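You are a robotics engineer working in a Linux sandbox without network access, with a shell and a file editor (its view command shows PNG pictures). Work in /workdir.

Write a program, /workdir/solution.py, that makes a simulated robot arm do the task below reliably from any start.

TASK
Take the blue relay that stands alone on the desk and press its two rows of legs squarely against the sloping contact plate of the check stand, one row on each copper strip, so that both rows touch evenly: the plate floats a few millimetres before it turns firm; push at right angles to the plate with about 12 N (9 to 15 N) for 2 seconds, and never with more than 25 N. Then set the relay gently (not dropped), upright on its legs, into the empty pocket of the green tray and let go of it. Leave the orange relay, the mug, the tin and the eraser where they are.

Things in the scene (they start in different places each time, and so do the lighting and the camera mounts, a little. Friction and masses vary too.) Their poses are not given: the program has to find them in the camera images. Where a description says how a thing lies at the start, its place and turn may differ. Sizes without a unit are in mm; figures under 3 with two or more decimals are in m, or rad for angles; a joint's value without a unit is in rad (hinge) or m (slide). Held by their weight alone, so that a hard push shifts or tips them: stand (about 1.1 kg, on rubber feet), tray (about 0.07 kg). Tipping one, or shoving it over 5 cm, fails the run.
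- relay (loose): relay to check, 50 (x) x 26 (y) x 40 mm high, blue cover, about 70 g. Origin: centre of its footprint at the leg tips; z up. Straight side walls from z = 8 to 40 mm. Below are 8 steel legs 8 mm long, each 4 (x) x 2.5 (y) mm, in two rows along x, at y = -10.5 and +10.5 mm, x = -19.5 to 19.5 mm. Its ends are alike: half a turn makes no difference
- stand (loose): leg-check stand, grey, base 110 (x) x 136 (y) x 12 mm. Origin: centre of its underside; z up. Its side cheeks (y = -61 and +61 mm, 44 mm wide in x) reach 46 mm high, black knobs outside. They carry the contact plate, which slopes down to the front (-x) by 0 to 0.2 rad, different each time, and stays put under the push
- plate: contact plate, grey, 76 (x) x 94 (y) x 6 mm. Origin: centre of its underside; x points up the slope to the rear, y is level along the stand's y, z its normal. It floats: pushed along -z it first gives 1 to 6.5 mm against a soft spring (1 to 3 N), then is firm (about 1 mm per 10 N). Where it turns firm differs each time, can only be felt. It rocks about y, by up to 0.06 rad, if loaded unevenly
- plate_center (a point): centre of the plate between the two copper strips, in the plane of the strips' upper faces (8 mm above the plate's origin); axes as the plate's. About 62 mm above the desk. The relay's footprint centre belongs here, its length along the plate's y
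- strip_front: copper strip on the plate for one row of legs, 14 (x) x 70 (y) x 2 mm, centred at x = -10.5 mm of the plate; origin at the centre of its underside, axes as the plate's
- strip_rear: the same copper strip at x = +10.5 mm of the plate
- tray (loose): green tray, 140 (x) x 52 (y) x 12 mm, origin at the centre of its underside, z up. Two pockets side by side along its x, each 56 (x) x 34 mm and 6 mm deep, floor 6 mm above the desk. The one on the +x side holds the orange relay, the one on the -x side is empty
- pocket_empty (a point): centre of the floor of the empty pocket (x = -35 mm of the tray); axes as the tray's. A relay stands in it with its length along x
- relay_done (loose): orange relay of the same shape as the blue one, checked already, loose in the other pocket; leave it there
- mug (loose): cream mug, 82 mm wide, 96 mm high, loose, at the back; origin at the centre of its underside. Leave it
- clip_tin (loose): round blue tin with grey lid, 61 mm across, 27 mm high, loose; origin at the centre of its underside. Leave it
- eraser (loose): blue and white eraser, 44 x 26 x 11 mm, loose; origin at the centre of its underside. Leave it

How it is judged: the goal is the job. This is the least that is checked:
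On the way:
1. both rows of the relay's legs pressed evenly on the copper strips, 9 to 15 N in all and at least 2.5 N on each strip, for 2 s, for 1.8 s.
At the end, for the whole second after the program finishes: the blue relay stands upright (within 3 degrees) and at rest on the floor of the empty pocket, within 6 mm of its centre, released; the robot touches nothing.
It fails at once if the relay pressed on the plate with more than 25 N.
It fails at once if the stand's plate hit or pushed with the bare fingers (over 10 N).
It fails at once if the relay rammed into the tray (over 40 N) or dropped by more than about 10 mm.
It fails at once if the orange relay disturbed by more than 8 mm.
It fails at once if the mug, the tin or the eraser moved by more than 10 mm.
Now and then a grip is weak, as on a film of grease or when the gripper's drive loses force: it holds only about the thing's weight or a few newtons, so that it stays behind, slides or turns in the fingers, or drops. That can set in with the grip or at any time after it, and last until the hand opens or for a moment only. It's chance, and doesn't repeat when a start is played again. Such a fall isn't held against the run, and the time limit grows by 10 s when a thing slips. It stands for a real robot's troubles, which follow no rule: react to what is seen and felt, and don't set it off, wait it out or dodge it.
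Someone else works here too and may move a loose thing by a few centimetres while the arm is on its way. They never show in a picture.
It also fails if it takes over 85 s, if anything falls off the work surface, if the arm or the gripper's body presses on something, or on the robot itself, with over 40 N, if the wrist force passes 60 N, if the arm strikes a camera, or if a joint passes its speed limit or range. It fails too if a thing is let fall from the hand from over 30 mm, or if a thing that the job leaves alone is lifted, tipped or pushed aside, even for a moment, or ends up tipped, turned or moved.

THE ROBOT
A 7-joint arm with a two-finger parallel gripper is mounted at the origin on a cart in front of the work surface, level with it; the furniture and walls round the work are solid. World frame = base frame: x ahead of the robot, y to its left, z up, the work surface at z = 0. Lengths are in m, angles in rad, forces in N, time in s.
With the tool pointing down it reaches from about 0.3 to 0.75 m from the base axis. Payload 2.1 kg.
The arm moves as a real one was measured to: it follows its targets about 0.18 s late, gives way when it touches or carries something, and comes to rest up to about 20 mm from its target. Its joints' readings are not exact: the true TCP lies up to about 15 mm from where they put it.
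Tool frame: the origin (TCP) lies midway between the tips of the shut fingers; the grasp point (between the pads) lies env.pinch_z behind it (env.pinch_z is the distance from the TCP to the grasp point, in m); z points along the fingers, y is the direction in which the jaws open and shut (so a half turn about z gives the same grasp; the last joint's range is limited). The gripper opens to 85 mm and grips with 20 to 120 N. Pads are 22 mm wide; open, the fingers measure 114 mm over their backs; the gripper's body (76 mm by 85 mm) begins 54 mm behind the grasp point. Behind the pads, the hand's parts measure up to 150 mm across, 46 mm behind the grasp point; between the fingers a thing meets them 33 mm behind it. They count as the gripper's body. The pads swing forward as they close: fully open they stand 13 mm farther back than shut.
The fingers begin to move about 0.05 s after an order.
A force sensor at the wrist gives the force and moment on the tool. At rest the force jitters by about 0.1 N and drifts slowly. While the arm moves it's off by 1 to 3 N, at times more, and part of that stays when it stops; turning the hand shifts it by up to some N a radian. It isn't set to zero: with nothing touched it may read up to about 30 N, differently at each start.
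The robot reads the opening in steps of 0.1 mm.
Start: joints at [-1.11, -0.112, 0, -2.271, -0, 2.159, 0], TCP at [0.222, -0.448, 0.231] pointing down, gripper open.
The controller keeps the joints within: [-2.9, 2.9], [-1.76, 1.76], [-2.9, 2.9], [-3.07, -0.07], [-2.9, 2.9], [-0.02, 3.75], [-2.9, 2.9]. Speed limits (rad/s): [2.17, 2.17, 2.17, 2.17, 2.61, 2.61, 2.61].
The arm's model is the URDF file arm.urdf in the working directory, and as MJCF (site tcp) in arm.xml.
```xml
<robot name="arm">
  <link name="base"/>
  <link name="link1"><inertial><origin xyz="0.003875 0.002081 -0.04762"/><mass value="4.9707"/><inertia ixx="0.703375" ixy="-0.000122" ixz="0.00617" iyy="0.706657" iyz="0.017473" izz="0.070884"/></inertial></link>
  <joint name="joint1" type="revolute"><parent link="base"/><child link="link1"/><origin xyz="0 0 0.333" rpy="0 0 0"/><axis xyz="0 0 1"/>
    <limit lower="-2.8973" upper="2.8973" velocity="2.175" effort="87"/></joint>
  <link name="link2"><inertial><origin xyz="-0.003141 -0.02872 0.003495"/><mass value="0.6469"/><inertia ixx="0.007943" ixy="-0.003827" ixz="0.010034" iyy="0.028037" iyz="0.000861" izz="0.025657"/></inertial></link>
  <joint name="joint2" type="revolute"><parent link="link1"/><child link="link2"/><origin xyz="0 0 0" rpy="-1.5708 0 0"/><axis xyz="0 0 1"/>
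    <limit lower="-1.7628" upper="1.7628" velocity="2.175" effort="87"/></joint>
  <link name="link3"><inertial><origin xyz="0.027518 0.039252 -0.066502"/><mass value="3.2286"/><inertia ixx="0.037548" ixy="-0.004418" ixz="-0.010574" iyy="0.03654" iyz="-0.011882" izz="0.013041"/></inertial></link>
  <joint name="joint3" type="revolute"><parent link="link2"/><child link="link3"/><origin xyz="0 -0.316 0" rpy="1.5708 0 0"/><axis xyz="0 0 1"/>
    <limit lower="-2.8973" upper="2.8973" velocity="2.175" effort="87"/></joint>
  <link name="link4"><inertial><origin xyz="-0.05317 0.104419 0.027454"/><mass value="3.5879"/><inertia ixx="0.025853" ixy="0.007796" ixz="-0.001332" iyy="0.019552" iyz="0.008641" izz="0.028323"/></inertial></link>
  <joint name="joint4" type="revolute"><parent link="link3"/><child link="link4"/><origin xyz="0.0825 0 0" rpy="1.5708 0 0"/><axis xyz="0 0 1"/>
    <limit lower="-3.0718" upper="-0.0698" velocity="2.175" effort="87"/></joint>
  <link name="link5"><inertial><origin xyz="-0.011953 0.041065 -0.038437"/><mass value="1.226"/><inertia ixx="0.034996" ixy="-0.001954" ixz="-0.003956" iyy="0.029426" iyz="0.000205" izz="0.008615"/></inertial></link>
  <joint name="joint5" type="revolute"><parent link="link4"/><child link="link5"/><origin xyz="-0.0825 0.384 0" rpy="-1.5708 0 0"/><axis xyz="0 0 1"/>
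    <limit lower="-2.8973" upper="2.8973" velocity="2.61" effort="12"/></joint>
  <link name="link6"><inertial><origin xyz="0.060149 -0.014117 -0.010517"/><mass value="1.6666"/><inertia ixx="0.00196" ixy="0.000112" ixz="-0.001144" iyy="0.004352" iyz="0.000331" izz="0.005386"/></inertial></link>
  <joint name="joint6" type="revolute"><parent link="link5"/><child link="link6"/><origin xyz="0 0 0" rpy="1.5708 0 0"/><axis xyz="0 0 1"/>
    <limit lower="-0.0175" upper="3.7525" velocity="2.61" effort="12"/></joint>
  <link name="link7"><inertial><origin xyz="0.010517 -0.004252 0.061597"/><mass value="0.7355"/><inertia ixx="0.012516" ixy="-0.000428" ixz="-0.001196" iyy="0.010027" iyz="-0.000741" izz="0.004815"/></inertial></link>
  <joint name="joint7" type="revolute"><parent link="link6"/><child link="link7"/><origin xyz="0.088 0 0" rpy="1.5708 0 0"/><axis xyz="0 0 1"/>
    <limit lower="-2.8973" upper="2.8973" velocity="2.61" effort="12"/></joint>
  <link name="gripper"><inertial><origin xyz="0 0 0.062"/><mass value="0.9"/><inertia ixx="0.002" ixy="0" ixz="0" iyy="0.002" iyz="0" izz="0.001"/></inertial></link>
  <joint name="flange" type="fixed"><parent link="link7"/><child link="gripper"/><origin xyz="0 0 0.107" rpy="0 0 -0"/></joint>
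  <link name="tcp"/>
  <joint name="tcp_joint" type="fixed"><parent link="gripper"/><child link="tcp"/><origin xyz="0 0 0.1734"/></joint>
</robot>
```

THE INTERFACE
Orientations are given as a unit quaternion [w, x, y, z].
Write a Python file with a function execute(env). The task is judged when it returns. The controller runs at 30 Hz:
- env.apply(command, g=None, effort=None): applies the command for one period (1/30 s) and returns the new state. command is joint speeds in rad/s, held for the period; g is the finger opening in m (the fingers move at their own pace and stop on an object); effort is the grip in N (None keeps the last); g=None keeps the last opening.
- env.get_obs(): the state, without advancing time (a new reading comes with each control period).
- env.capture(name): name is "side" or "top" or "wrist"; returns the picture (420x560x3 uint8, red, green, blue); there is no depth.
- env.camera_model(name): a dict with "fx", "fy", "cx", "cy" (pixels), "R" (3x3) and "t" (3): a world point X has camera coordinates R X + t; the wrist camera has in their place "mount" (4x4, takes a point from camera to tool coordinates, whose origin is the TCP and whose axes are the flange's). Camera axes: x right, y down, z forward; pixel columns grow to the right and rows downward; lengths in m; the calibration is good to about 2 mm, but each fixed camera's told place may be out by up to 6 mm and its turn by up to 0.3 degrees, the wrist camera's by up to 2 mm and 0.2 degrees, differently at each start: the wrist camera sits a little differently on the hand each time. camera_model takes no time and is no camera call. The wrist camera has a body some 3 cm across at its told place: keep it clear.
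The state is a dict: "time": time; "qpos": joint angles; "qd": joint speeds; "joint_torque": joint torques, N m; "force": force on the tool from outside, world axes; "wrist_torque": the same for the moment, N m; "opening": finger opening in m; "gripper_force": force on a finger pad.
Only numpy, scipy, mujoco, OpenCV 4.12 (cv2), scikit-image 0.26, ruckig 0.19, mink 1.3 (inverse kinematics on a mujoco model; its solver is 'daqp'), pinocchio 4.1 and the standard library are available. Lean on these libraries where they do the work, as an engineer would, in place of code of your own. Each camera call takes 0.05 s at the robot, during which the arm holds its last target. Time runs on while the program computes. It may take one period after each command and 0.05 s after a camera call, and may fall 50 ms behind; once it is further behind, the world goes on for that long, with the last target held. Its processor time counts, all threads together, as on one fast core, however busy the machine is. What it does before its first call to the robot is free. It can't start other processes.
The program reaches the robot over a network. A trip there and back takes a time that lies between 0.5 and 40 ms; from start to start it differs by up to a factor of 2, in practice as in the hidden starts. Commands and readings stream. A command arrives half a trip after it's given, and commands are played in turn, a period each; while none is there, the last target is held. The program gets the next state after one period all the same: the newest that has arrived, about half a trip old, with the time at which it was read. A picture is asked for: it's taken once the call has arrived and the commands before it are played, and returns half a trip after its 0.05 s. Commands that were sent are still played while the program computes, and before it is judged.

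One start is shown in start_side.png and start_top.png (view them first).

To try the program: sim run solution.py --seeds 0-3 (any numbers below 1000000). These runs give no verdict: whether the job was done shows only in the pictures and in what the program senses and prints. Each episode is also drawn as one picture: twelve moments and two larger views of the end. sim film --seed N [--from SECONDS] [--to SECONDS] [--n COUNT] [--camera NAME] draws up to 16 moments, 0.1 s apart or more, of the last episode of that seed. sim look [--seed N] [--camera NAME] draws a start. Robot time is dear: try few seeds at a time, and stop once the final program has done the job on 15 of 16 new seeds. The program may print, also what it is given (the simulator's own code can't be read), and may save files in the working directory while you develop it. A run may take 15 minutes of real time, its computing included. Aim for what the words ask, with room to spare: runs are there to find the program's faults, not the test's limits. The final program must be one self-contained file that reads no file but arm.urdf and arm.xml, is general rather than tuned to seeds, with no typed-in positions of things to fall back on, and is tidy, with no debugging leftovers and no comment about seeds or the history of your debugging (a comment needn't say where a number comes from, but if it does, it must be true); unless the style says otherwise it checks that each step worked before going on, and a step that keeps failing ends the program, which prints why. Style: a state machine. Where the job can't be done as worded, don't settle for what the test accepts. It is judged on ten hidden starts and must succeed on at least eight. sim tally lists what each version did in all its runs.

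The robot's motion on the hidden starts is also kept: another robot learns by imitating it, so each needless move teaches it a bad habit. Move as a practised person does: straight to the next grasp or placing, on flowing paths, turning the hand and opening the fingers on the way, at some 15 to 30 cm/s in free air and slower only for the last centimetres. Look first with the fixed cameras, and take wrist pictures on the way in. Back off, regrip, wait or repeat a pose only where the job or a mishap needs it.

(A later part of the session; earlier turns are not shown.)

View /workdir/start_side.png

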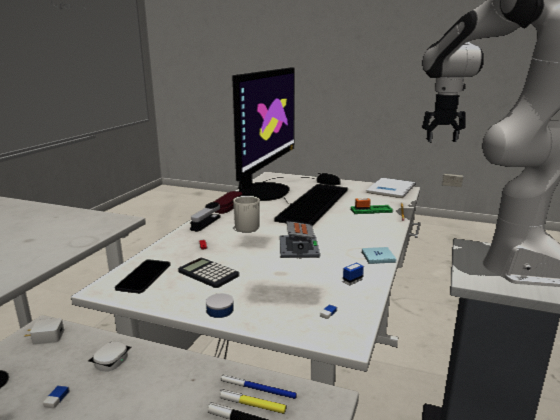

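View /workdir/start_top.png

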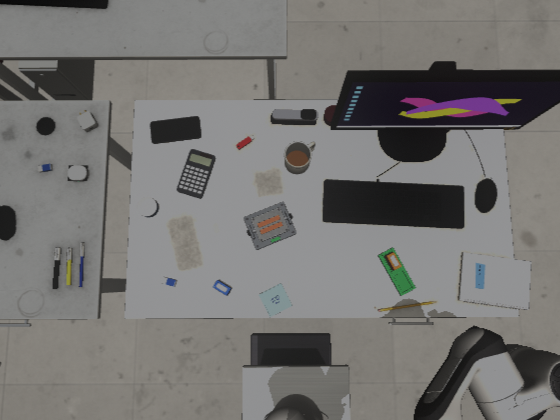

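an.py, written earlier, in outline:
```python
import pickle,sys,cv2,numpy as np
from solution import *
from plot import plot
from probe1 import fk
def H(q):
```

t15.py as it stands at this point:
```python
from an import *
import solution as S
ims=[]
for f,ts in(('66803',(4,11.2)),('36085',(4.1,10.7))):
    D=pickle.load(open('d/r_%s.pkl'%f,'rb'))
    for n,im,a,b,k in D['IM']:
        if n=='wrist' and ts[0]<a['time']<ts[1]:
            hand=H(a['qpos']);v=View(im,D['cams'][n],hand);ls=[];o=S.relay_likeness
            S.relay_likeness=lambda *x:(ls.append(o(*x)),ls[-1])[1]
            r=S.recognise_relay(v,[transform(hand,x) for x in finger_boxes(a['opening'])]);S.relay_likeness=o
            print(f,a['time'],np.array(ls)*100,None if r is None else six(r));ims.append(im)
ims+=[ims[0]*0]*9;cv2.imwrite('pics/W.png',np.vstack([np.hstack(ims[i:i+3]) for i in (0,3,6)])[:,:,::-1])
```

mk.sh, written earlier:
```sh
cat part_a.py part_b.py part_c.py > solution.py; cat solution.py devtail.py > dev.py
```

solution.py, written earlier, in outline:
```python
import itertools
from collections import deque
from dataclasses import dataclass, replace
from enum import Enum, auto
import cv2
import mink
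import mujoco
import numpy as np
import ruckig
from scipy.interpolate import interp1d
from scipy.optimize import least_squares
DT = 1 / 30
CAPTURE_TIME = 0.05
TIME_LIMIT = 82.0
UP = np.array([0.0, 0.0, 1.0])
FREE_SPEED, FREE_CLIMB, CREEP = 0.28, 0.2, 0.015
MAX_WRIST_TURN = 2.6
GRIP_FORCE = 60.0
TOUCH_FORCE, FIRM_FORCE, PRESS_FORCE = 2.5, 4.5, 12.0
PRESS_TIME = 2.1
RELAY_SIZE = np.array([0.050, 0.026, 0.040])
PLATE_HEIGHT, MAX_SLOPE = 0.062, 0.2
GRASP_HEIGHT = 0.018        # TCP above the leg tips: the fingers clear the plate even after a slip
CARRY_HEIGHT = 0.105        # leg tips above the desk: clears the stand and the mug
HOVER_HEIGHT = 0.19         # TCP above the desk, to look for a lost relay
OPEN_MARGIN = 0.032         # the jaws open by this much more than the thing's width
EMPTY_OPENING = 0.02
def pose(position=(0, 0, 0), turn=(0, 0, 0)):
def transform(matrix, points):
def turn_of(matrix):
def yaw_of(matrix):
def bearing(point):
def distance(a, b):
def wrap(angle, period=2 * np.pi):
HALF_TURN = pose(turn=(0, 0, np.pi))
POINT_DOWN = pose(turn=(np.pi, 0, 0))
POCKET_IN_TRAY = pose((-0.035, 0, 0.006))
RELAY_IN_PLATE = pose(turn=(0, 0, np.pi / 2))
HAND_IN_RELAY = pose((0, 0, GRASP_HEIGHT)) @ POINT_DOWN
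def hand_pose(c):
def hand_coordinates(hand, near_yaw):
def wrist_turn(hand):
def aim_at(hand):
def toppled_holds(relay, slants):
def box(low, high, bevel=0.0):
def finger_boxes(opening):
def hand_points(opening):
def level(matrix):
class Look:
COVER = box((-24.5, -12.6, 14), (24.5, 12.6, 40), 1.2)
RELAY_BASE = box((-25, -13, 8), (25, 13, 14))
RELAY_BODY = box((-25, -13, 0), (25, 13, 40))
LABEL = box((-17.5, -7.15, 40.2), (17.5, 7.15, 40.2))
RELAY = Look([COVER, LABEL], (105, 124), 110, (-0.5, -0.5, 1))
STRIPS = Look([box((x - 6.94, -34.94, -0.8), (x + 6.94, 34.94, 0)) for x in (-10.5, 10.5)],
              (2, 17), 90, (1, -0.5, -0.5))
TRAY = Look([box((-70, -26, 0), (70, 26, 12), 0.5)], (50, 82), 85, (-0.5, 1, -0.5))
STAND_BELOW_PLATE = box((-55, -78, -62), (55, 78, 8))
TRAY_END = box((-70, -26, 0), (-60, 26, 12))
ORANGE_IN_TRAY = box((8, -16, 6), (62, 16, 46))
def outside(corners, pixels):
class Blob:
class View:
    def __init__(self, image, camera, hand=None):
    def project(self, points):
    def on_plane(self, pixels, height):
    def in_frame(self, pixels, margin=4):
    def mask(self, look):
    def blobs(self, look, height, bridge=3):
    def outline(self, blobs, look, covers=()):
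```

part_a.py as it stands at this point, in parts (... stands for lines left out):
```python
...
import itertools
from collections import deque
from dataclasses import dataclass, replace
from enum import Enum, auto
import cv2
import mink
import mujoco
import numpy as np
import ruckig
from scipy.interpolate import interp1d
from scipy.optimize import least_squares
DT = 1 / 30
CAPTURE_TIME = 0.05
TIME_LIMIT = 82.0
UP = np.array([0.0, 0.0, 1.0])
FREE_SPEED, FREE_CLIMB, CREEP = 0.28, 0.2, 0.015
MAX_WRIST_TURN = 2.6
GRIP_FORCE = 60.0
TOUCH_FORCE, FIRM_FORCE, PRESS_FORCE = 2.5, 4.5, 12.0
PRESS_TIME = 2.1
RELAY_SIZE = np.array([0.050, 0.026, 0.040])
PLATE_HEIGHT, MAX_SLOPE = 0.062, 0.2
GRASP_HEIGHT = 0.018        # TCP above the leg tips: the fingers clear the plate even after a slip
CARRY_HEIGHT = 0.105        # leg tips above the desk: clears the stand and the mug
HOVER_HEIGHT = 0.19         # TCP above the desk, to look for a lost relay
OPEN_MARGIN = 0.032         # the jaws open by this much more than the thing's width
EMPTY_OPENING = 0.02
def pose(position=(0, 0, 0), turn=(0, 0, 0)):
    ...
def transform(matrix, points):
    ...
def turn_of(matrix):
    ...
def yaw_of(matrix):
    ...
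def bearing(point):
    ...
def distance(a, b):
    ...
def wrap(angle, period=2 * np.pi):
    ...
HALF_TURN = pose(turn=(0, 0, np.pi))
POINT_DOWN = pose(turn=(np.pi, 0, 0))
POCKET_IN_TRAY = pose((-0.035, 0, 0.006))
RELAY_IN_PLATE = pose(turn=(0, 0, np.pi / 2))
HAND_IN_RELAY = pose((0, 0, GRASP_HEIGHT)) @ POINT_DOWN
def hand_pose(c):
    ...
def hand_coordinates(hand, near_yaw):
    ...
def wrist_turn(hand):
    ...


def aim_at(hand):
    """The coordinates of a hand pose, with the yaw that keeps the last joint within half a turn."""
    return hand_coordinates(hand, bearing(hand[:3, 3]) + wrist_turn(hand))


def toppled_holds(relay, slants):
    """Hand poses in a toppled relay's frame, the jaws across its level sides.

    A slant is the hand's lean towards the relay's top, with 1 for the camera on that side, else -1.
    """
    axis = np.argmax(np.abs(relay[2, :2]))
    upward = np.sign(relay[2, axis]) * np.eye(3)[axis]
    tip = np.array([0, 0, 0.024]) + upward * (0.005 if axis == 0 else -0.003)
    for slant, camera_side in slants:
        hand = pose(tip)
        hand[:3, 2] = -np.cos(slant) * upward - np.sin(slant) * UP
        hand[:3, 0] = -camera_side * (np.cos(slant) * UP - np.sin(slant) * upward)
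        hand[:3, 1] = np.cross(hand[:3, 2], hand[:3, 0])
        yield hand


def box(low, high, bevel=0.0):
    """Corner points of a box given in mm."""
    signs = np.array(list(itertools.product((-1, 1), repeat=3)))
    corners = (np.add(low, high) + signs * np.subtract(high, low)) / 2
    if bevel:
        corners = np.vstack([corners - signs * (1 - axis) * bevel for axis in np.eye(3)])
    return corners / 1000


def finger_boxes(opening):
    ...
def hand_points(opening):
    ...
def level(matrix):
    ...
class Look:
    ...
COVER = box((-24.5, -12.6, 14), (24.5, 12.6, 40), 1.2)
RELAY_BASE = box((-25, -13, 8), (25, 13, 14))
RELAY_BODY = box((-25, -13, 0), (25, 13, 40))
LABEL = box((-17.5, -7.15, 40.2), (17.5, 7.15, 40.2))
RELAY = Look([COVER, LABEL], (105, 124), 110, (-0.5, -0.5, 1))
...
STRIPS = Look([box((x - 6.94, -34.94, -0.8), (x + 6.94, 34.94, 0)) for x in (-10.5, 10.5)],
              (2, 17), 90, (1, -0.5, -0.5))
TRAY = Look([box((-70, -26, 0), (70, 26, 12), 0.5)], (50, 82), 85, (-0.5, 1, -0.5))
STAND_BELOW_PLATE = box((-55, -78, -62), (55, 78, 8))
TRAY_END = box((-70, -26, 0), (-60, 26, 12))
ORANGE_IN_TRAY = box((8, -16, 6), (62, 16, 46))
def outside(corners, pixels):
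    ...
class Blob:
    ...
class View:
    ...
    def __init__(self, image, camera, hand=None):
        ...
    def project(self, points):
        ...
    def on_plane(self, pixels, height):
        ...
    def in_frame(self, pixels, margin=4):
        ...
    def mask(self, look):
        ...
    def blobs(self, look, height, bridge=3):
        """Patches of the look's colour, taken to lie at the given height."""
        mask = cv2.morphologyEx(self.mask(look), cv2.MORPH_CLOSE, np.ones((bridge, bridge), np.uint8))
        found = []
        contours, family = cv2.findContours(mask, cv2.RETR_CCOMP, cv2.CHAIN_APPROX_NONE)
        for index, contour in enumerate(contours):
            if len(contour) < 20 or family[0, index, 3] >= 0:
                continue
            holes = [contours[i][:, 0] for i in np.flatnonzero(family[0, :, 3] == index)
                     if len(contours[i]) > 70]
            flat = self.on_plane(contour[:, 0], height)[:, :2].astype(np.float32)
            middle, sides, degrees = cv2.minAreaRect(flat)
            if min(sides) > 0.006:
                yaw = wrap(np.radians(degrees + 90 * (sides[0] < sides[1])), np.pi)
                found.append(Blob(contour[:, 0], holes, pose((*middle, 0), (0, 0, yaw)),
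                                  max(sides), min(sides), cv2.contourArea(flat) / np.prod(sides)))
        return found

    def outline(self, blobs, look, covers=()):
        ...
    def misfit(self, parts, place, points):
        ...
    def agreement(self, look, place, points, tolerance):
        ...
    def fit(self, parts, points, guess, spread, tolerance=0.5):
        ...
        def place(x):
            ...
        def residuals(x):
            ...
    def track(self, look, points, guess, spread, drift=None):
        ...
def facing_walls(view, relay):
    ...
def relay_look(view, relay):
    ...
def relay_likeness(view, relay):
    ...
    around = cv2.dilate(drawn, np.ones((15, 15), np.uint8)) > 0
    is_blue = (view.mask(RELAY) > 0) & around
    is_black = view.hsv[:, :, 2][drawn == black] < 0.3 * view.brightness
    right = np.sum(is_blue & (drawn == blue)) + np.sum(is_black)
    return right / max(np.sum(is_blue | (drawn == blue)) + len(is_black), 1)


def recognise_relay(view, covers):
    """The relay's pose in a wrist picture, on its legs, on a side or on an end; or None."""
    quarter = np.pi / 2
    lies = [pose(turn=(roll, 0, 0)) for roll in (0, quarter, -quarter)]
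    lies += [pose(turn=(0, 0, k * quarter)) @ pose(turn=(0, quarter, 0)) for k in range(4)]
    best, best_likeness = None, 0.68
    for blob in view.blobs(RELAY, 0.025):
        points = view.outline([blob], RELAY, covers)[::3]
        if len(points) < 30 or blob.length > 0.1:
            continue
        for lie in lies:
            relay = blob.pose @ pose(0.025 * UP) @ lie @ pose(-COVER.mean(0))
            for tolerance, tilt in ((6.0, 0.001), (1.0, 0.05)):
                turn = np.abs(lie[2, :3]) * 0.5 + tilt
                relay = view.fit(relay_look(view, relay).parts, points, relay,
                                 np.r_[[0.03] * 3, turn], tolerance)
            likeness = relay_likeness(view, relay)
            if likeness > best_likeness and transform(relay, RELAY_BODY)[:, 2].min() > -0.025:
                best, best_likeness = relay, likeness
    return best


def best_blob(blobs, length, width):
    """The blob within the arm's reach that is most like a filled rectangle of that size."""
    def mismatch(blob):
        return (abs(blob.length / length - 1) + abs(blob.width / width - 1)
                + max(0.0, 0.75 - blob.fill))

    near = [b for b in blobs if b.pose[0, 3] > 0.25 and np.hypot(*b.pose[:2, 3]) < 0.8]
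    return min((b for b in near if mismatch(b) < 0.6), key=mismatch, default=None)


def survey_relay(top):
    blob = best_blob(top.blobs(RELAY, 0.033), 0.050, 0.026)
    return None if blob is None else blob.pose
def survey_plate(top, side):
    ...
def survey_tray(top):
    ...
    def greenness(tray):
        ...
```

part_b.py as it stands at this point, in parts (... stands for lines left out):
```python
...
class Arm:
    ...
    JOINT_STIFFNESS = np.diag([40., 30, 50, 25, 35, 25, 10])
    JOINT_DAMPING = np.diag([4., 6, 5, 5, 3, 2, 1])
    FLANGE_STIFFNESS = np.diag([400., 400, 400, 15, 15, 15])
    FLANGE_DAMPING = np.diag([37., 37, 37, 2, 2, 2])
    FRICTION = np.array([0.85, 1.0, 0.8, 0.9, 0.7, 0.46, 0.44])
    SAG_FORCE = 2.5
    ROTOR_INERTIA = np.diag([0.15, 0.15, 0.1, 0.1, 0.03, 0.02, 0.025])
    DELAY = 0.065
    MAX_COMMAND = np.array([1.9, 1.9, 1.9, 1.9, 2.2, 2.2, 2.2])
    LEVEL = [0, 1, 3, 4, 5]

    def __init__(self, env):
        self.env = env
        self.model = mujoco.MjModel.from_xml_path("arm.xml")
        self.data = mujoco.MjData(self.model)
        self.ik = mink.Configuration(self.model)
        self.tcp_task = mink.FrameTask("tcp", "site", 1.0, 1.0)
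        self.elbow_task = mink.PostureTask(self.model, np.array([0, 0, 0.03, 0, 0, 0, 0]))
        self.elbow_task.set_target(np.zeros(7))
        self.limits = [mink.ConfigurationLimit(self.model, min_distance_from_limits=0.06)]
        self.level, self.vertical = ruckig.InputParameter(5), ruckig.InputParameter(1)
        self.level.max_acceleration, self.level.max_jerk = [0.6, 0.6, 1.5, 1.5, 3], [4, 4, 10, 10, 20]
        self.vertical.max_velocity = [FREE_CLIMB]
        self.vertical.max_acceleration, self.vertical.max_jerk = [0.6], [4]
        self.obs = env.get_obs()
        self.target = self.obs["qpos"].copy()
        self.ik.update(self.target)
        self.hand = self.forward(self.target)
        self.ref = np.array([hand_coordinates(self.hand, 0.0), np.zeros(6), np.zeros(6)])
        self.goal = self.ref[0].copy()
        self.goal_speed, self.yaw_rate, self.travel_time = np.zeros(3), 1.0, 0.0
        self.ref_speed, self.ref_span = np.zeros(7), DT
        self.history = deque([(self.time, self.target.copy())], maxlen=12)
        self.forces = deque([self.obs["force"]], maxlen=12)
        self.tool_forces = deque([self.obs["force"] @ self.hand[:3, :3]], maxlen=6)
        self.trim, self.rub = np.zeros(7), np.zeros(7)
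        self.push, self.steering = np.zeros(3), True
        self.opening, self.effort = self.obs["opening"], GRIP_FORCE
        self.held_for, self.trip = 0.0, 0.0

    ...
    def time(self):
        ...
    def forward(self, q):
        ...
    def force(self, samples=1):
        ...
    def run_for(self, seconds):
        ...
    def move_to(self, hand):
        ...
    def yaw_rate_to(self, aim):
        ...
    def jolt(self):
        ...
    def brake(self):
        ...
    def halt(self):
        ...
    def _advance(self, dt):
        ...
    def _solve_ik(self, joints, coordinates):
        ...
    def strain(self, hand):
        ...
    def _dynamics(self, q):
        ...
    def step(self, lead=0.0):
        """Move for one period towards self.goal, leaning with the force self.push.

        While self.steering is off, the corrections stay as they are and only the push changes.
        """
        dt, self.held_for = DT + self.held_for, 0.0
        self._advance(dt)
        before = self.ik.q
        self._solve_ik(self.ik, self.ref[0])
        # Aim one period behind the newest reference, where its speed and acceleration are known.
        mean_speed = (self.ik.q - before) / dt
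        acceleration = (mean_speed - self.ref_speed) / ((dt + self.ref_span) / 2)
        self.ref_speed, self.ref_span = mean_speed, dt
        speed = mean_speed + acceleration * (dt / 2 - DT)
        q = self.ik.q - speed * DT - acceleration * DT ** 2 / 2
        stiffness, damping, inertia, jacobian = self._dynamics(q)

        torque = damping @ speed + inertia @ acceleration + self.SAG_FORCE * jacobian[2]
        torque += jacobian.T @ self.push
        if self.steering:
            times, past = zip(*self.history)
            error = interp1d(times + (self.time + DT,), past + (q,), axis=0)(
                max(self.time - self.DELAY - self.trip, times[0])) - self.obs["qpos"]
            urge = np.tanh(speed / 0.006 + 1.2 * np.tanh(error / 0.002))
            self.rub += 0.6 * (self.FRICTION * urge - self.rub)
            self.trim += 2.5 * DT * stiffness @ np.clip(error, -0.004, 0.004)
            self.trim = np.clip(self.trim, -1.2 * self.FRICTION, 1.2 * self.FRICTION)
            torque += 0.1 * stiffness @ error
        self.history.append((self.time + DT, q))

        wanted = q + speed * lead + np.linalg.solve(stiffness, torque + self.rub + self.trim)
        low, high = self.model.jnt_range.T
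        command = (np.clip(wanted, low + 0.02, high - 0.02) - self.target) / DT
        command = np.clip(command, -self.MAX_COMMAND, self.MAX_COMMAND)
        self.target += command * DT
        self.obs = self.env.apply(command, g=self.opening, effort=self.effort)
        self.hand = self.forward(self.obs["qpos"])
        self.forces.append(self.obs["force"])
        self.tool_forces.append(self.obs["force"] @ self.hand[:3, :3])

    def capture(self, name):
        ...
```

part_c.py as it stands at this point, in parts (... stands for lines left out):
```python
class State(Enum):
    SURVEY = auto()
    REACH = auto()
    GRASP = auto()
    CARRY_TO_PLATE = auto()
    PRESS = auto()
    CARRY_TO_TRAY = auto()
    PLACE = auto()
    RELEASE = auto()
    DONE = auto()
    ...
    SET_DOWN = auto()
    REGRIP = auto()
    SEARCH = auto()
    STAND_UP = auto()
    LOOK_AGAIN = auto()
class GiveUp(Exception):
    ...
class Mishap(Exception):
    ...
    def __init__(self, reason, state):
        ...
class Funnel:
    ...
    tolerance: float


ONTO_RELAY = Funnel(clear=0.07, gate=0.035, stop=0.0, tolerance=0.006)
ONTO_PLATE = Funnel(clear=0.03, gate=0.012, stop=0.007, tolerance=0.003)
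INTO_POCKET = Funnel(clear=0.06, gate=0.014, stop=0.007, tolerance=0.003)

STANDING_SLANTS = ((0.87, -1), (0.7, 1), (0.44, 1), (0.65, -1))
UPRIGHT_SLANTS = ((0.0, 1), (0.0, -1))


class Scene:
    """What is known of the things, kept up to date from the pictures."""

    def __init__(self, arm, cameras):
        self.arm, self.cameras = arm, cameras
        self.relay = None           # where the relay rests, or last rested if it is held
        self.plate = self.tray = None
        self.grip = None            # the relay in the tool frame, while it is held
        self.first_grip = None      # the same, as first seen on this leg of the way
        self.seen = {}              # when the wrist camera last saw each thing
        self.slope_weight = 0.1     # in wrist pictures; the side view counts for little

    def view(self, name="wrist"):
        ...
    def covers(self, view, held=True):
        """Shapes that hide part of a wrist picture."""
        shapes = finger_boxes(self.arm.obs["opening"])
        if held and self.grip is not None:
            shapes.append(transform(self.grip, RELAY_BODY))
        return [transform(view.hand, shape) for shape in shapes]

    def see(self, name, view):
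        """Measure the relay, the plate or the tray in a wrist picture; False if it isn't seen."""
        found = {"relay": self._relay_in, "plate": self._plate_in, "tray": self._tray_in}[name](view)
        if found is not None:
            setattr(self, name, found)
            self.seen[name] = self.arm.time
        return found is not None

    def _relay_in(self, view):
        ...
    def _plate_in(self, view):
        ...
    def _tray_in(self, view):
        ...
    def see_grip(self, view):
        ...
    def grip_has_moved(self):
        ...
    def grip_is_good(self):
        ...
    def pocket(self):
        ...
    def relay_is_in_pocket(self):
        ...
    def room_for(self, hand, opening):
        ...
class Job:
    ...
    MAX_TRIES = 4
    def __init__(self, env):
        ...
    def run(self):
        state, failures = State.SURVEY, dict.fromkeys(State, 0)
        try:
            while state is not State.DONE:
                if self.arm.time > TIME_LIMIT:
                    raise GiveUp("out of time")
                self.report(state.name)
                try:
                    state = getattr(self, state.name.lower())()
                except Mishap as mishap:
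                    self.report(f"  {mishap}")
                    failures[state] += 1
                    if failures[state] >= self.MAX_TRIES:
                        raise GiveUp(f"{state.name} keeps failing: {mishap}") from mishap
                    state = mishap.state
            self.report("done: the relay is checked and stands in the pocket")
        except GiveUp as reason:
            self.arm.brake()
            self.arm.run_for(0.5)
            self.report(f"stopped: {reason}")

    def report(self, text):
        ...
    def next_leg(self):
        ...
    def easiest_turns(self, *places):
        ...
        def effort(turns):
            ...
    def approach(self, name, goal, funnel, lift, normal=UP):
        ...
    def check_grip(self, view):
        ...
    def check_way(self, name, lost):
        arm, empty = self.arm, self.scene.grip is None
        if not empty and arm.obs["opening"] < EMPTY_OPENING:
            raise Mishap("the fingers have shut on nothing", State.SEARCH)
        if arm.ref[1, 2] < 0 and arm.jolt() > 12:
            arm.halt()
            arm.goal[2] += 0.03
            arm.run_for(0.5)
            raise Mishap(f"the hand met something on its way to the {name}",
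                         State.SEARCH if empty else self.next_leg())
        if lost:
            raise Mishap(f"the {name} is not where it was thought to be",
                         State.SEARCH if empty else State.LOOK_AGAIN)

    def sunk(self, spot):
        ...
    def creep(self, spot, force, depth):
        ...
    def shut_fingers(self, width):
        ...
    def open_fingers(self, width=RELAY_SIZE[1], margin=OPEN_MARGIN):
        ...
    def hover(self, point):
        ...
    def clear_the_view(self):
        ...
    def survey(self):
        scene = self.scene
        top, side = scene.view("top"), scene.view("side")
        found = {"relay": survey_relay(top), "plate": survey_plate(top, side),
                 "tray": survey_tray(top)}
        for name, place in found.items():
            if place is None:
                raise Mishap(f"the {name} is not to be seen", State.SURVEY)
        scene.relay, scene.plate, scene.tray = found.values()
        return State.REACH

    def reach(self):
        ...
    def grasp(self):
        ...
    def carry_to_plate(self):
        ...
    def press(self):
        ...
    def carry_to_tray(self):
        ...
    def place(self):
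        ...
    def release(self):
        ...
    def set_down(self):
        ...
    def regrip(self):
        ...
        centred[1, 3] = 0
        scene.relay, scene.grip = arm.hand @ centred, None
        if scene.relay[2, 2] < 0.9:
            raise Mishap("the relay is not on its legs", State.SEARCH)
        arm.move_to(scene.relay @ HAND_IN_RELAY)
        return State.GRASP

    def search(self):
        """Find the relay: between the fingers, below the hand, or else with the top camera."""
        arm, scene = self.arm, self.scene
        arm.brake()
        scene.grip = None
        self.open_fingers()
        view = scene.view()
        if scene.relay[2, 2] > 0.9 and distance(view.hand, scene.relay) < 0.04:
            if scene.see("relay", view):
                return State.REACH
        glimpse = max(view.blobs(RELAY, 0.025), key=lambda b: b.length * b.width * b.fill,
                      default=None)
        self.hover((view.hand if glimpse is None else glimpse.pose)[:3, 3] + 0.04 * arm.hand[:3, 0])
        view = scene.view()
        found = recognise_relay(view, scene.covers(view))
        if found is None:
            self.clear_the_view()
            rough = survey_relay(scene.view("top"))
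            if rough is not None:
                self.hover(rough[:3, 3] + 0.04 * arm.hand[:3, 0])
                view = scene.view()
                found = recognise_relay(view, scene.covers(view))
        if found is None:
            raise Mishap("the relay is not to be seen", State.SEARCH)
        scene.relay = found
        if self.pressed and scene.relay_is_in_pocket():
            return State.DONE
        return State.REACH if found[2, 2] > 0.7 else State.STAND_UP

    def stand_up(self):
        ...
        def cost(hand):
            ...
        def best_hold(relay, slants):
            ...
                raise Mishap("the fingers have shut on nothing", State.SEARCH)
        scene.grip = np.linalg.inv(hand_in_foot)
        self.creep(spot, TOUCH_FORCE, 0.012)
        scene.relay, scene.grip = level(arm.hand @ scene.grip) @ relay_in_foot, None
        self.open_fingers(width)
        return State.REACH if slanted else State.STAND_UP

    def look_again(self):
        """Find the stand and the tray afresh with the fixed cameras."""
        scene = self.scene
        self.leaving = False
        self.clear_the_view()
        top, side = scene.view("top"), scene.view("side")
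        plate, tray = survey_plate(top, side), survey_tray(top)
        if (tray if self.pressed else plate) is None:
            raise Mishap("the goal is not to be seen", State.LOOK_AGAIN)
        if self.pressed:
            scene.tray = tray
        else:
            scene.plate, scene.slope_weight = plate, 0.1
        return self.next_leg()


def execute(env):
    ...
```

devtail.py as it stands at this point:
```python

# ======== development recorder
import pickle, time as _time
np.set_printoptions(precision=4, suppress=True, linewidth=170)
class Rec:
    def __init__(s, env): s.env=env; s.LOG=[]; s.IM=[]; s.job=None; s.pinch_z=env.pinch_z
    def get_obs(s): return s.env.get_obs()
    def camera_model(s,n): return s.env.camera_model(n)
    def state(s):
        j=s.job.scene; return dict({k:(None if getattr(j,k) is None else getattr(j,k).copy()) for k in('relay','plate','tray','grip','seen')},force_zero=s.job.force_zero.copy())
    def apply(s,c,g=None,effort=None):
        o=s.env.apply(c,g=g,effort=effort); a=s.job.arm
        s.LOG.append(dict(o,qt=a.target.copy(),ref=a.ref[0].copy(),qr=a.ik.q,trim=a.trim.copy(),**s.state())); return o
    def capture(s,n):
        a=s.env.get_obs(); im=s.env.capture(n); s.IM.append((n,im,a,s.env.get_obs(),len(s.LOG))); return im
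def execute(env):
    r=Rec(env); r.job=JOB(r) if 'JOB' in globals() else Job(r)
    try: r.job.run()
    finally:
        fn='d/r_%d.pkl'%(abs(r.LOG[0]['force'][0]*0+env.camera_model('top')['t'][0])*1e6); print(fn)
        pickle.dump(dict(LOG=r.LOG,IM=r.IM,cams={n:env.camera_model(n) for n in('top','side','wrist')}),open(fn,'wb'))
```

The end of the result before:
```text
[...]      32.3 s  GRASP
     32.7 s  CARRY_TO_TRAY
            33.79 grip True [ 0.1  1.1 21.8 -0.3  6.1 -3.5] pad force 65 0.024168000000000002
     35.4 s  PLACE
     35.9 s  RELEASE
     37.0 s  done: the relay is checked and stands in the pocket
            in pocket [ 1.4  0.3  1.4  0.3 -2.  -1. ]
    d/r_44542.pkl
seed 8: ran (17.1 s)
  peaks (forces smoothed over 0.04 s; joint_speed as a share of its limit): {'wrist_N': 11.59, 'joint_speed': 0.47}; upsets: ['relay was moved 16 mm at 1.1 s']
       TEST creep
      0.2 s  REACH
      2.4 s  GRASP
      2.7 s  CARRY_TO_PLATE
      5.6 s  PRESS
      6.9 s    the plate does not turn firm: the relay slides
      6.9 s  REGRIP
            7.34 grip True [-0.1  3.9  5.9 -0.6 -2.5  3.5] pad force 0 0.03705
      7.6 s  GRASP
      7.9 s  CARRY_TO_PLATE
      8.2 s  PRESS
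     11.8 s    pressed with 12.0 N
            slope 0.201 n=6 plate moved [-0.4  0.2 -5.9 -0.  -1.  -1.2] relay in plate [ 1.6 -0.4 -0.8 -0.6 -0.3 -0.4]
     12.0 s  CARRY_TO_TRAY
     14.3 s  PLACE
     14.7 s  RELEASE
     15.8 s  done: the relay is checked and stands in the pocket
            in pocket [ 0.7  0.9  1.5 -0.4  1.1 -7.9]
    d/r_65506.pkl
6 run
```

```bash
cd /workdir; wc -l solution.py; cat > t15.py <<'E'
from an import *
import solution as S
ims=[]
for f,ts in(('66803',(10.3,17.5)),('69693',(11.8,16.2))):
    D=pickle.load(open('d/r_%s.pkl'%f,'rb'))
    for n,im,a,b,k in D['IM']:
        if ts[0]<a['time']<ts[1]:
            ims.append(im)
            if n!='wrist':continue
            hand=H(a['qpos']);v=View(im,D['cams'][n],hand);ls=[];o=S.relay_likeness
            S.relay_likeness=lambda *x:(ls.append(o(*x)),ls[-1])[1]
            r=S.recognise_relay(v,[transform(hand,x) for x in finger_boxes(a['opening'])]);S.relay_likeness=o
            print(f,a['time'],np.array(ls)*100,None if r is None else six(r))
ims+=[ims[0]*0]*9;cv2.imwrite('pics/W.png',np.vstack([np.hstack(ims[i:i+3]) for i in (0,3,6)])[:,:,::-1])
E
python3 t15.py; sim film --seed 5 --from 11.5 --to 37 --n 16 --camera wrist
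```

View /workdir/pics/W.png

View /workdir/pics/part_3_5.png

```text
1228 solution.py
66803 10.375 [36.6 52.6 58.  35.2 66.1 49.1 57.2] None
66803 10.5667 [35.8 13.8 21.6 19.7 24.  10.7 15.9] None
66803 11.0 [29.2 42.8 36.3 46.1 46.4 45.8 59.8] None
66803 12.1833 [16.4 49.3 44.5 65.8 76.8 69.4 75.6] None
66803 17.375 [24.1 46.2 50.9 33.9 33.6 35.3 31.9] None
69693 12.1833 [55.3 24.6 60.3 48.  18.5 16.6 23. ] None
69693 13.4333 [] None
69693 16.1417 [15.6 34.  33.2 39.9 38.3 16.5 38.4] None
picture: /workdir/pics/part_3_5.png
```

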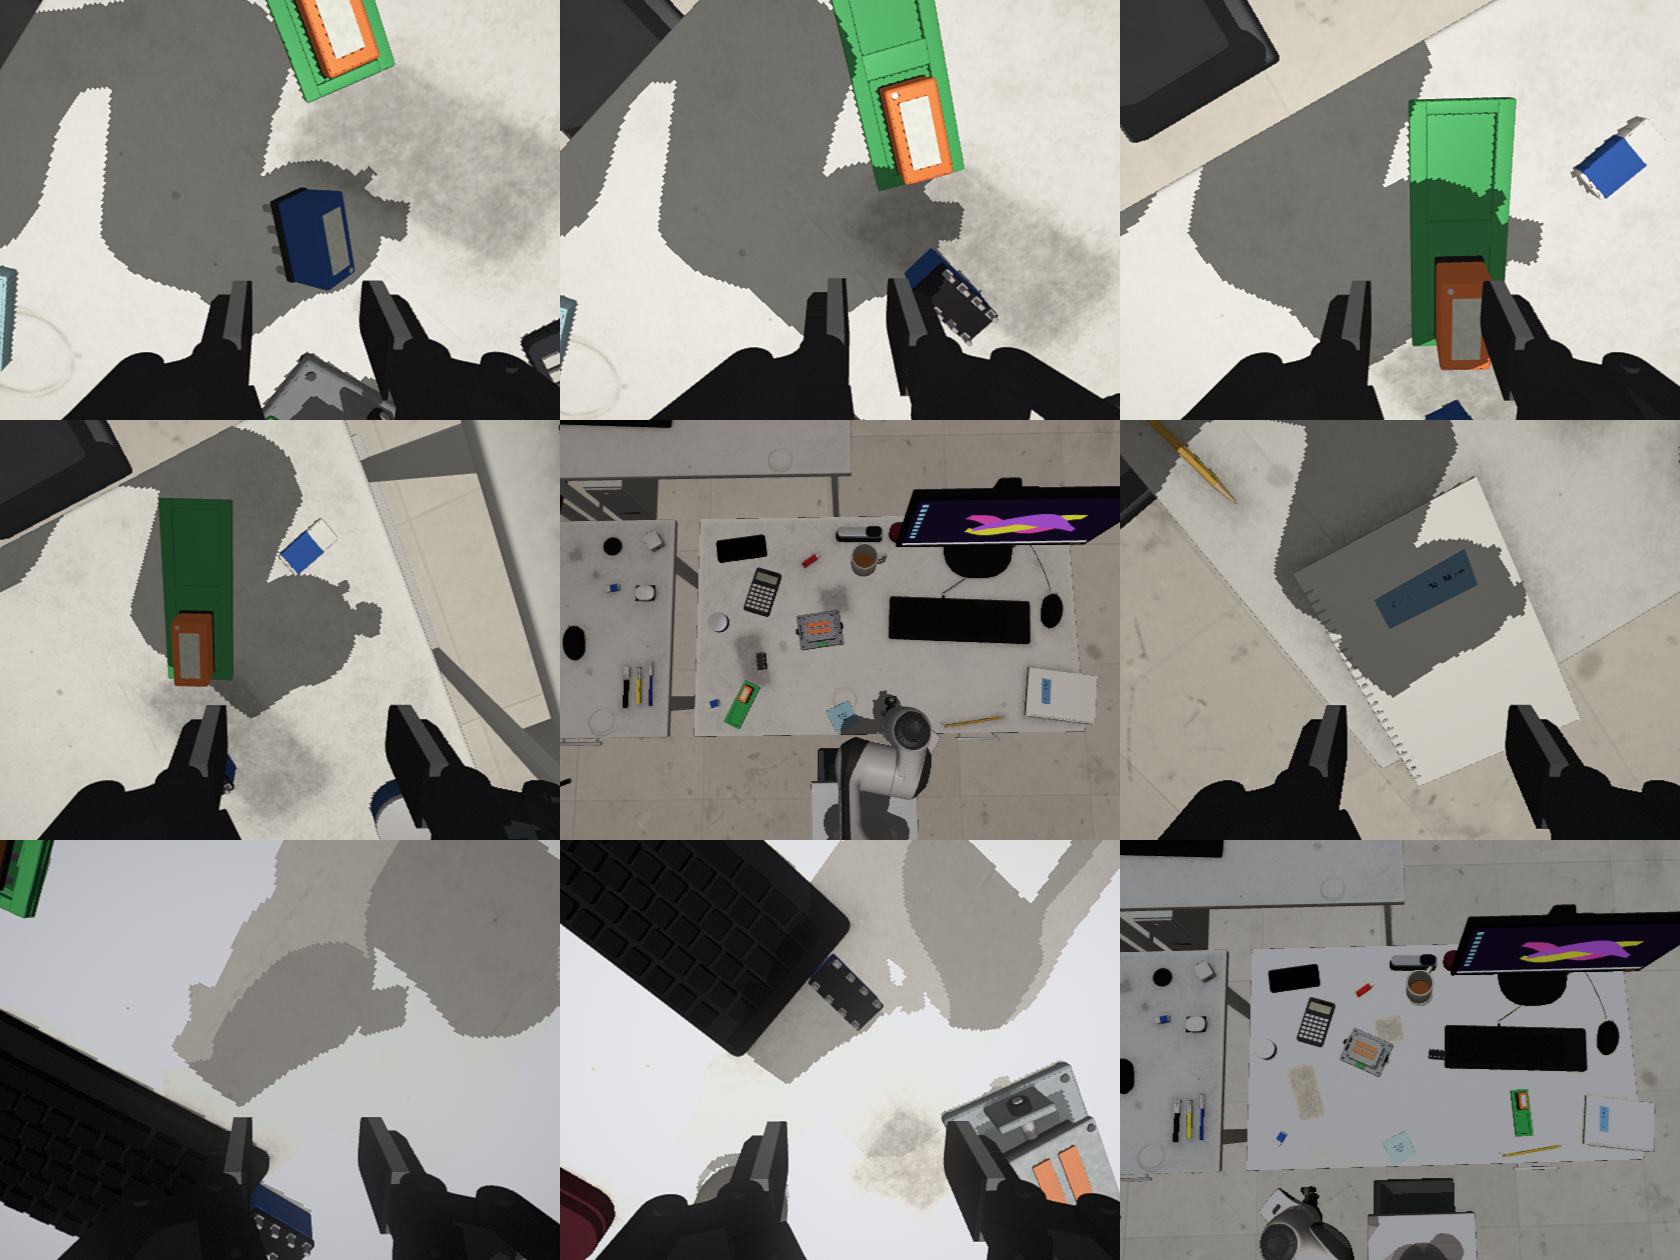

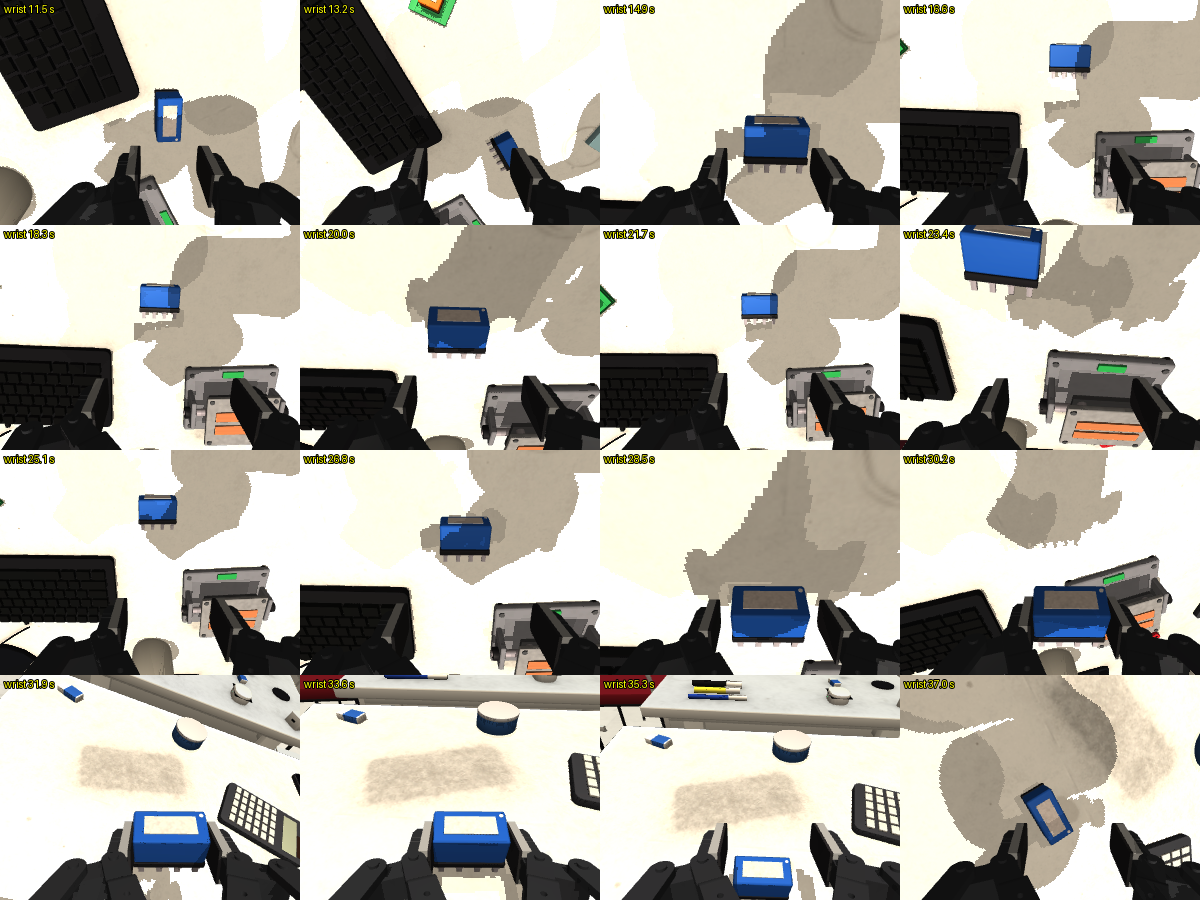

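```bash
cd /workdir; python3 - <<'E'
def sub(f,a,b,n=1):
    s=open(f).read(); assert a in s,(f,a); open(f,'w').write(s.replace(a,b))
def cut(f,a,b,new):
    s=open(f).read(); i=s.index(a); j=s.index(b,i); open(f,'w').write(s[:i]+new+s[j:])
A='part_a.py';B='part_b.py';C='part_c.py'
cut(A,'def toppled_holds','def box(low','''def upward_axis(relay):
    """The relay's own axis that points up."""
    axis = np.argmax(np.abs(relay[2, :3]))
    return np.sign(relay[2, axis]) * np.eye(3)[axis]


def toppled_holds(relay, slants):
    """Holds for a toppled relay: the hand's pose in its frame, and its axis that is to point up.

    A quarter turn brings its top up, or a side if it stands on its top. A slant is the hand's
    lean towards that face, with 1 for the camera on the same side and -1 for the other.
    """
    up = upward_axis(relay)
    for face in (UP,) if up[2] == 0 else (np.eye(3)[1], -np.eye(3)[1]):
        tip = RELAY_SIZE / 2 * (UP + up + face) - 0.016 * (up + face)
        for slant, camera_side in slants:
            hand = pose(tip)
            hand[:3, 2] = -np.cos(slant) * up - np.sin(slant) * face
            hand[:3, 0] = camera_side * (np.sin(slant) * up - np.cos(slant) * face)
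            hand[:3, 1] = np.cross(hand[:3, 2], hand[:3, 0])
            yield hand, face if slant else up


def footing(up):
    """The frame, in the relay's own, of the middle of the face that it rests on with this axis up."""
    frame = pose(RELAY_SIZE / 2 * (UP - up))
    across = np.roll(up, 1)
    frame[:3, :3] = np.column_stack([across, np.cross(up, across), up])
    return frame


''')
cut(A,'def recognise_relay','def best_blob','''def recognise_relay(view, blobs, covers):
    """The relay's pose in a wrist picture, whichever face it rests on; or None."""
    quarter = np.pi / 2
    lies = [pose(turn=(k * quarter, 0, 0)) for k in range(4)]
    lies += [pose(turn=(0, 0, k * quarter)) @ pose(turn=(0, quarter, 0)) for k in range(4)]
    lies += [pose(turn=(0, 0, quarter)) @ POINT_DOWN]
    best, best_likeness = None, 0.68
    for blob, lie in itertools.product(blobs, lies):
        points = view.outline([blob], RELAY, covers)[::3]
        if len(points) < 20:
            continue
        relay = blob.pose @ pose(0.02 * UP) @ lie @ pose(-COVER.mean(0))
        for tolerance, tilt in ((6.0, 0.001), (1.0, 0.05)):
            spread = np.r_[0.03 - 0.02 * np.abs(lie[2, :3]), tilt + 0.5 * np.abs(lie[2, :3])]
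            relay = view.fit(relay_look(view, relay).parts, points, relay, spread, tolerance)
        likeness = relay_likeness(view, relay)
        if likeness > best_likeness and transform(relay, RELAY_BODY)[:, 2].min() > -0.025:
            best, best_likeness = relay, likeness
    return best


def within_reach(blobs):
    return [b for b in blobs if b.pose[0, 3] > 0.25 and np.hypot(*b.pose[:2, 3]) < 0.8]


''')
sub(A,'''    near = [b for b in blobs if b.pose[0, 3] > 0.25 and np.hypot(*b.pose[:2, 3]) < 0.8]
    return min((b for b in near if''','''    return min((b for b in within_reach(blobs) if''')
sub(A,'min(sides) > 0.006','min(sides) > 0.004')
sub(B,'''        self._advance(dt)
''','''        # Let the reference's clock run slow where a joint would have to move fast.
        haste = np.max(np.abs(self.ref_speed) / self.EASY_SPEED)
        self.pace = np.clip(self.pace * np.clip(1.5 - 0.5 * haste, 0.7, 1.08), 0.15, 1.0)
        self._advance(dt * self.pace)
''')
sub(B,"    LEVEL =","    EASY_SPEED = np.array([1.1, 1.1, 1.1, 1.1, 1.1, 1.1, 1.7])\n    LEVEL =")
sub(B,"[1.9, 1.9, 1.9, 1.9,","[1.7, 1.7, 1.7, 1.7,")
sub(B,"self.held_for, self.trip = 0.0, 0.0","self.held_for, self.trip, self.pace = 0.0, 0.0, 1.0")
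sub(C,'''        self.seen = {}  ''','''        self.other_blue = []        # where blue things other than the relay are
        self.seen = {}  ''')
sub(C,'''    def see(self, name''','''    def new_blue(self, view):
        """Blue patches that were not there at the start, the largest first."""
        blobs = [b for b in within_reach(view.blobs(RELAY, 0.02)) if b.length < 0.13
                 and all(distance(b.pose, other) > 0.03 for other in self.other_blue)]
        return sorted(blobs, key=lambda b: -b.length * b.width * b.fill)[:2]

    def see(self, name''')
sub(C,'''        scene.relay, scene.plate, scene.tray = found.values()
''','''        scene.relay, scene.plate, scene.tray = found.values()
        scene.other_blue = [b.pose for b in top.blobs(RELAY, 0.02) + side.blobs(RELAY, 0.02)
                            if distance(b.pose, scene.relay) > 0.04]
''')
cut(C,'    def search(self)','    def look_again(self)','''    def look_from_above(self, place):
        """Hover so that the wrist camera looks at a place, more steeply if the first look fails."""
        arm, scene = self.arm, self.scene
        for offset in (0.04, -0.03):
            self.hover(place[:3, 3] + offset * arm.hand[:3, 0])
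            view = scene.view()
            blobs = scene.new_blue(view)
            found = recognise_relay(view, blobs, scene.covers(view))
            if found is not None:
                return found
            if blobs:
                place = blobs[0].pose
        return None

    def search(self):
        """Find the relay: between the fingers, below the hand, or else with the fixed cameras."""
        arm, scene = self.arm, self.scene
        lost_at = arm.hand
        arm.brake()
        scene.grip = None
        self.open_fingers()
        view = scene.view()
        if scene.relay[2, 2] > 0.9 and distance(view.hand, scene.relay) < 0.04:
            if scene.see("relay", view):
                return State.REACH
        glimpses = scene.new_blue(view)
        found = self.look_from_above(glimpses[0].pose if glimpses else lost_at)
        if found is None:
            self.clear_the_view()
            glimpses = scene.new_blue(scene.view("top")) or scene.new_blue(scene.view("side"))
            found = self.look_from_above(glimpses[0].pose) if glimpses else None
        if found is None:
            raise Mishap("the relay is not to be seen", State.SEARCH)
        scene.relay = found
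        if self.pressed and scene.relay_is_in_pocket():
            return State.DONE
        return State.REACH if found[2, 2] > 0.7 else State.STAND_UP

    def stand_up(self):
        """Take the toppled relay with a slanted hand and set it, a quarter turn on, on the free spot.

        If there is no room for a slanted hand, it is first moved there as it lies.
        """
        arm, scene = self.arm, self.scene

        def cost(hand):
            room = scene.room_for(hand, 0.08)
            return arm.strain(hand) + 100 * max(0.03 - room, 0) + 100 * (room < 0.01)

        def best_hold(relay, slants):
            return min(((cost(relay @ hold), hold, up) for hold, up in toppled_holds(relay, slants)),
                       key=lambda option: option[0])

        price, hold, up = best_hold(scene.relay, TURNING_SLANTS)
        if price > 100:
            price, hold, up = best_hold(scene.relay, UPRIGHT_SLANTS)
        if np.isinf(price):
            raise GiveUp("the toppled relay lies where the hand can't take it")
        width = np.abs(hold[:3, 1]) @ RELAY_SIZE
        relay_in_foot = np.linalg.inv(footing(up))
        spots = [pose(self.free_spot, (0, 0, yaw)) for yaw in np.arange(0, 2 * np.pi, np.pi / 4)]
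        arm.opening = width + OPEN_MARGIN
        self.approach("relay", lambda: scene.relay @ hold, ONTO_RELAY, lift=0.05)
        if not self.shut_fingers(width):
            raise Mishap("the fingers did not close on the relay", State.SEARCH)

        hand_in_foot = relay_in_foot @ np.linalg.inv(scene.relay) @ arm.hand
        spot = min(spots, key=lambda s: cost(s @ hand_in_foot) + (
            0 if up[2] == 1 else min(best_hold(s @ relay_in_foot, TURNING_SLANTS[:2])[0], 100)))
        above = pose(CARRY_HEIGHT * UP)
        for hand in (above @ arm.hand, above @ spot @ hand_in_foot,
                     pose(0.015 * UP) @ spot @ hand_in_foot):
            arm.move_to(hand)
            if arm.obs["opening"] < width - 0.006:
                raise Mishap("the fingers have shut on nothing", State.SEARCH)
        scene.grip = np.linalg.inv(hand_in_foot)
        self.creep(spot, TOUCH_FORCE, 0.012)
        scene.relay, scene.grip = level(arm.hand @ scene.grip) @ relay_in_foot, None
        self.open_fingers(width)
        return State.REACH if up[2] == 1 else State.STAND_UP

''')
sub(C,'more steeply if','more from the side if')
sub(C,'STANDING_SLANTS =','TURNING_SLANTS =')
sub(C,"            arm.run_for(0.5)\n            raise Mishap(f\"the hand met","            arm.run_for(0.5)\n            raise Mishap(f\"the hand met")
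sub('devtail.py',"pickle.dump(dict(LOG=r.LOG,IM=r.IM,","pickle.dump(dict(LOG=r.LOG,IM=r.IM[-75:],")
E
sh mk.sh; sed -i "s/^MODES=.*/MODES={66803:'drop',69693:'drop',68119:'drop',36085:'drop',44542:'drop',65506:'drop'}/" exp4.py; cat dev.py exp4.py > dev1.py; sim run dev1.py --seeds 3-6 | grep -v -e drawn -e SURVEY -e printed
```

```text
seed 3: ran (36.76 s, 0.92 s of it while the program computed)
  peaks (forces smoothed over 0.04 s; joint_speed as a share of its limit): {'wrist_N': 11.57, 'joint_speed': 0.45}; upsets: ['relay was moved 25 mm at 0.7 s']
       TEST drop
      0.2 s  REACH
      2.1 s  GRASP
      2.5 s  CARRY_TO_PLATE
      5.3 s  PRESS
      8.9 s    pressed with 12.0 N
            slope 0.045 n=4 plate moved [-0.5  0.1 -5.8 -0.1  9.3  0.9] relay in plate [ 0.7 -0.3 -0.8  0.6 -9.8 -1.3]
      9.1 s  CARRY_TO_TRAY
     10.6 s    the relay is no longer in the fingers
     10.6 s  SEARCH
     12.7 s  STAND_UP
     16.8 s    the relay is not where it was thought to be
     16.8 s  SEARCH
     18.8 s  STAND_UP
     22.9 s    the relay is not where it was thought to be
     22.9 s  SEARCH
     24.8 s  STAND_UP
     28.9 s    the relay is not where it was thought to be
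     28.9 s  SEARCH
     30.7 s  STAND_UP
     34.9 s    the relay is not where it was thought to be
     35.4 s  stopped: STAND_UP keeps failing: the relay is not where it was thought to be
    d/r_66803.pkl
seed 4: ran (44.58 s, 0.95 s of it while the program computed)
  peaks (forces smoothed over 0.04 s; joint_speed as a share of its limit): {'wrist_N': 11.41, 'joint_speed': 0.5}
       TEST drop
      0.2 s  REACH
      4.3 s  GRASP
      4.6 s  CARRY_TO_PLATE
            4.71 grip True [ -0.2   0.4  16.8  -0.4 -10.   -4.4] pad force 61 0.024624
      6.7 s  PRESS
     10.2 s    pressed with 12.0 N
            slope 0.150 n=4 plate moved [ -0.7  -0.4  -5.8   0.  -15.3  -0.8] relay in plate [ 0.2  1.  -0.9  0.2 15.8  1.4]
     10.4 s  CARRY_TO_TRAY
     11.9 s    the fingers have shut on nothing
     11.9 s  SEARCH
     19.9 s    the relay is not to be seen
     19.9 s  SEARCH
     27.3 s    the relay is not to be seen
     27.3 s  SEARCH
     35.0 s    the relay is not to be seen
     35.0 s  SEARCH
     42.7 s    the relay is not to be seen
     43.2 s  stopped: SEARCH keeps failing: the relay is not to be seen
    d/r_69693.pkl
seed 5: ran (33.57 s, 0.25 s of it while the program computed)
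  peaks (forces smoothed over 0.04 s; joint_speed as a share of its limit): {'wrist_N': 11.54, 'joint_speed': 0.82}
       TEST drop
      0.2 s  REACH
      3.9 s  GRASP
      4.3 s  CARRY_TO_PLATE
            4.35 grip True [  0.1  -0.1  16.7  -0.3 -18.2  -2.2] pad force 61 0.024624
      6.4 s  PRESS
     10.0 s    pressed with 12.0 N
            slope 0.051 n=4 plate moved [-0.7  0.3 -6.1 -0.  -2.1  1.6] relay in plate [ 0.7 -0.6 -0.7 -1.   2.7 -2.1]
     10.2 s  CARRY_TO_TRAY
     11.7 s    the fingers have shut on nothing
     11.7 s  SEARCH
     13.3 s  STAND_UP
     23.8 s  REACH
     26.9 s  GRASP
     27.3 s  CARRY_TO_TRAY
     30.6 s  PLACE
     31.1 s  RELEASE
     32.2 s  done: the relay is checked and stands in the pocket
            in pocket [-0.1 -1.1  1.1 -1.9 -0.3 -4.9]
    d/r_68119.pkl
seed 6: ran (33.25 s, 0.27 s of it while the program computed)
  peaks (forces smoothed over 0.04 s; joint_speed as a share of its limit): {'wrist_N': 11.3, 'joint_speed': 0.8}
       TEST drop
      0.2 s  REACH
      2.5 s  GRASP
      2.9 s  CARRY_TO_PLATE
      6.1 s  PRESS
      9.5 s    pressed with 12.0 N
            slope 0.213 n=3 plate moved [ -0.5  -0.4  -4.4  -0.  -12.   -0.8] relay in plate [ 0.3  0.6 -0.5 -0.4 11.6 -2. ]
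      9.7 s  CARRY_TO_TRAY
            11.43 grip False [-0.5 -0.2 16.6 -1.  -5.7 -6.1] pad force 0 0.007980000000000001
     11.4 s    the relay is no longer in the fingers
     11.4 s  SEARCH
     13.0 s  STAND_UP
     23.2 s  REACH
     26.8 s  GRASP
     27.2 s  CARRY_TO_TRAY
     30.3 s  PLACE
     30.8 s  RELEASE
     31.9 s  done: the relay is checked and stands in the pocket
            in pocket [ 1.3  0.5  1.6  1.5 -1.2 -2.7]
    d/r_36085.pkl
4 run
```

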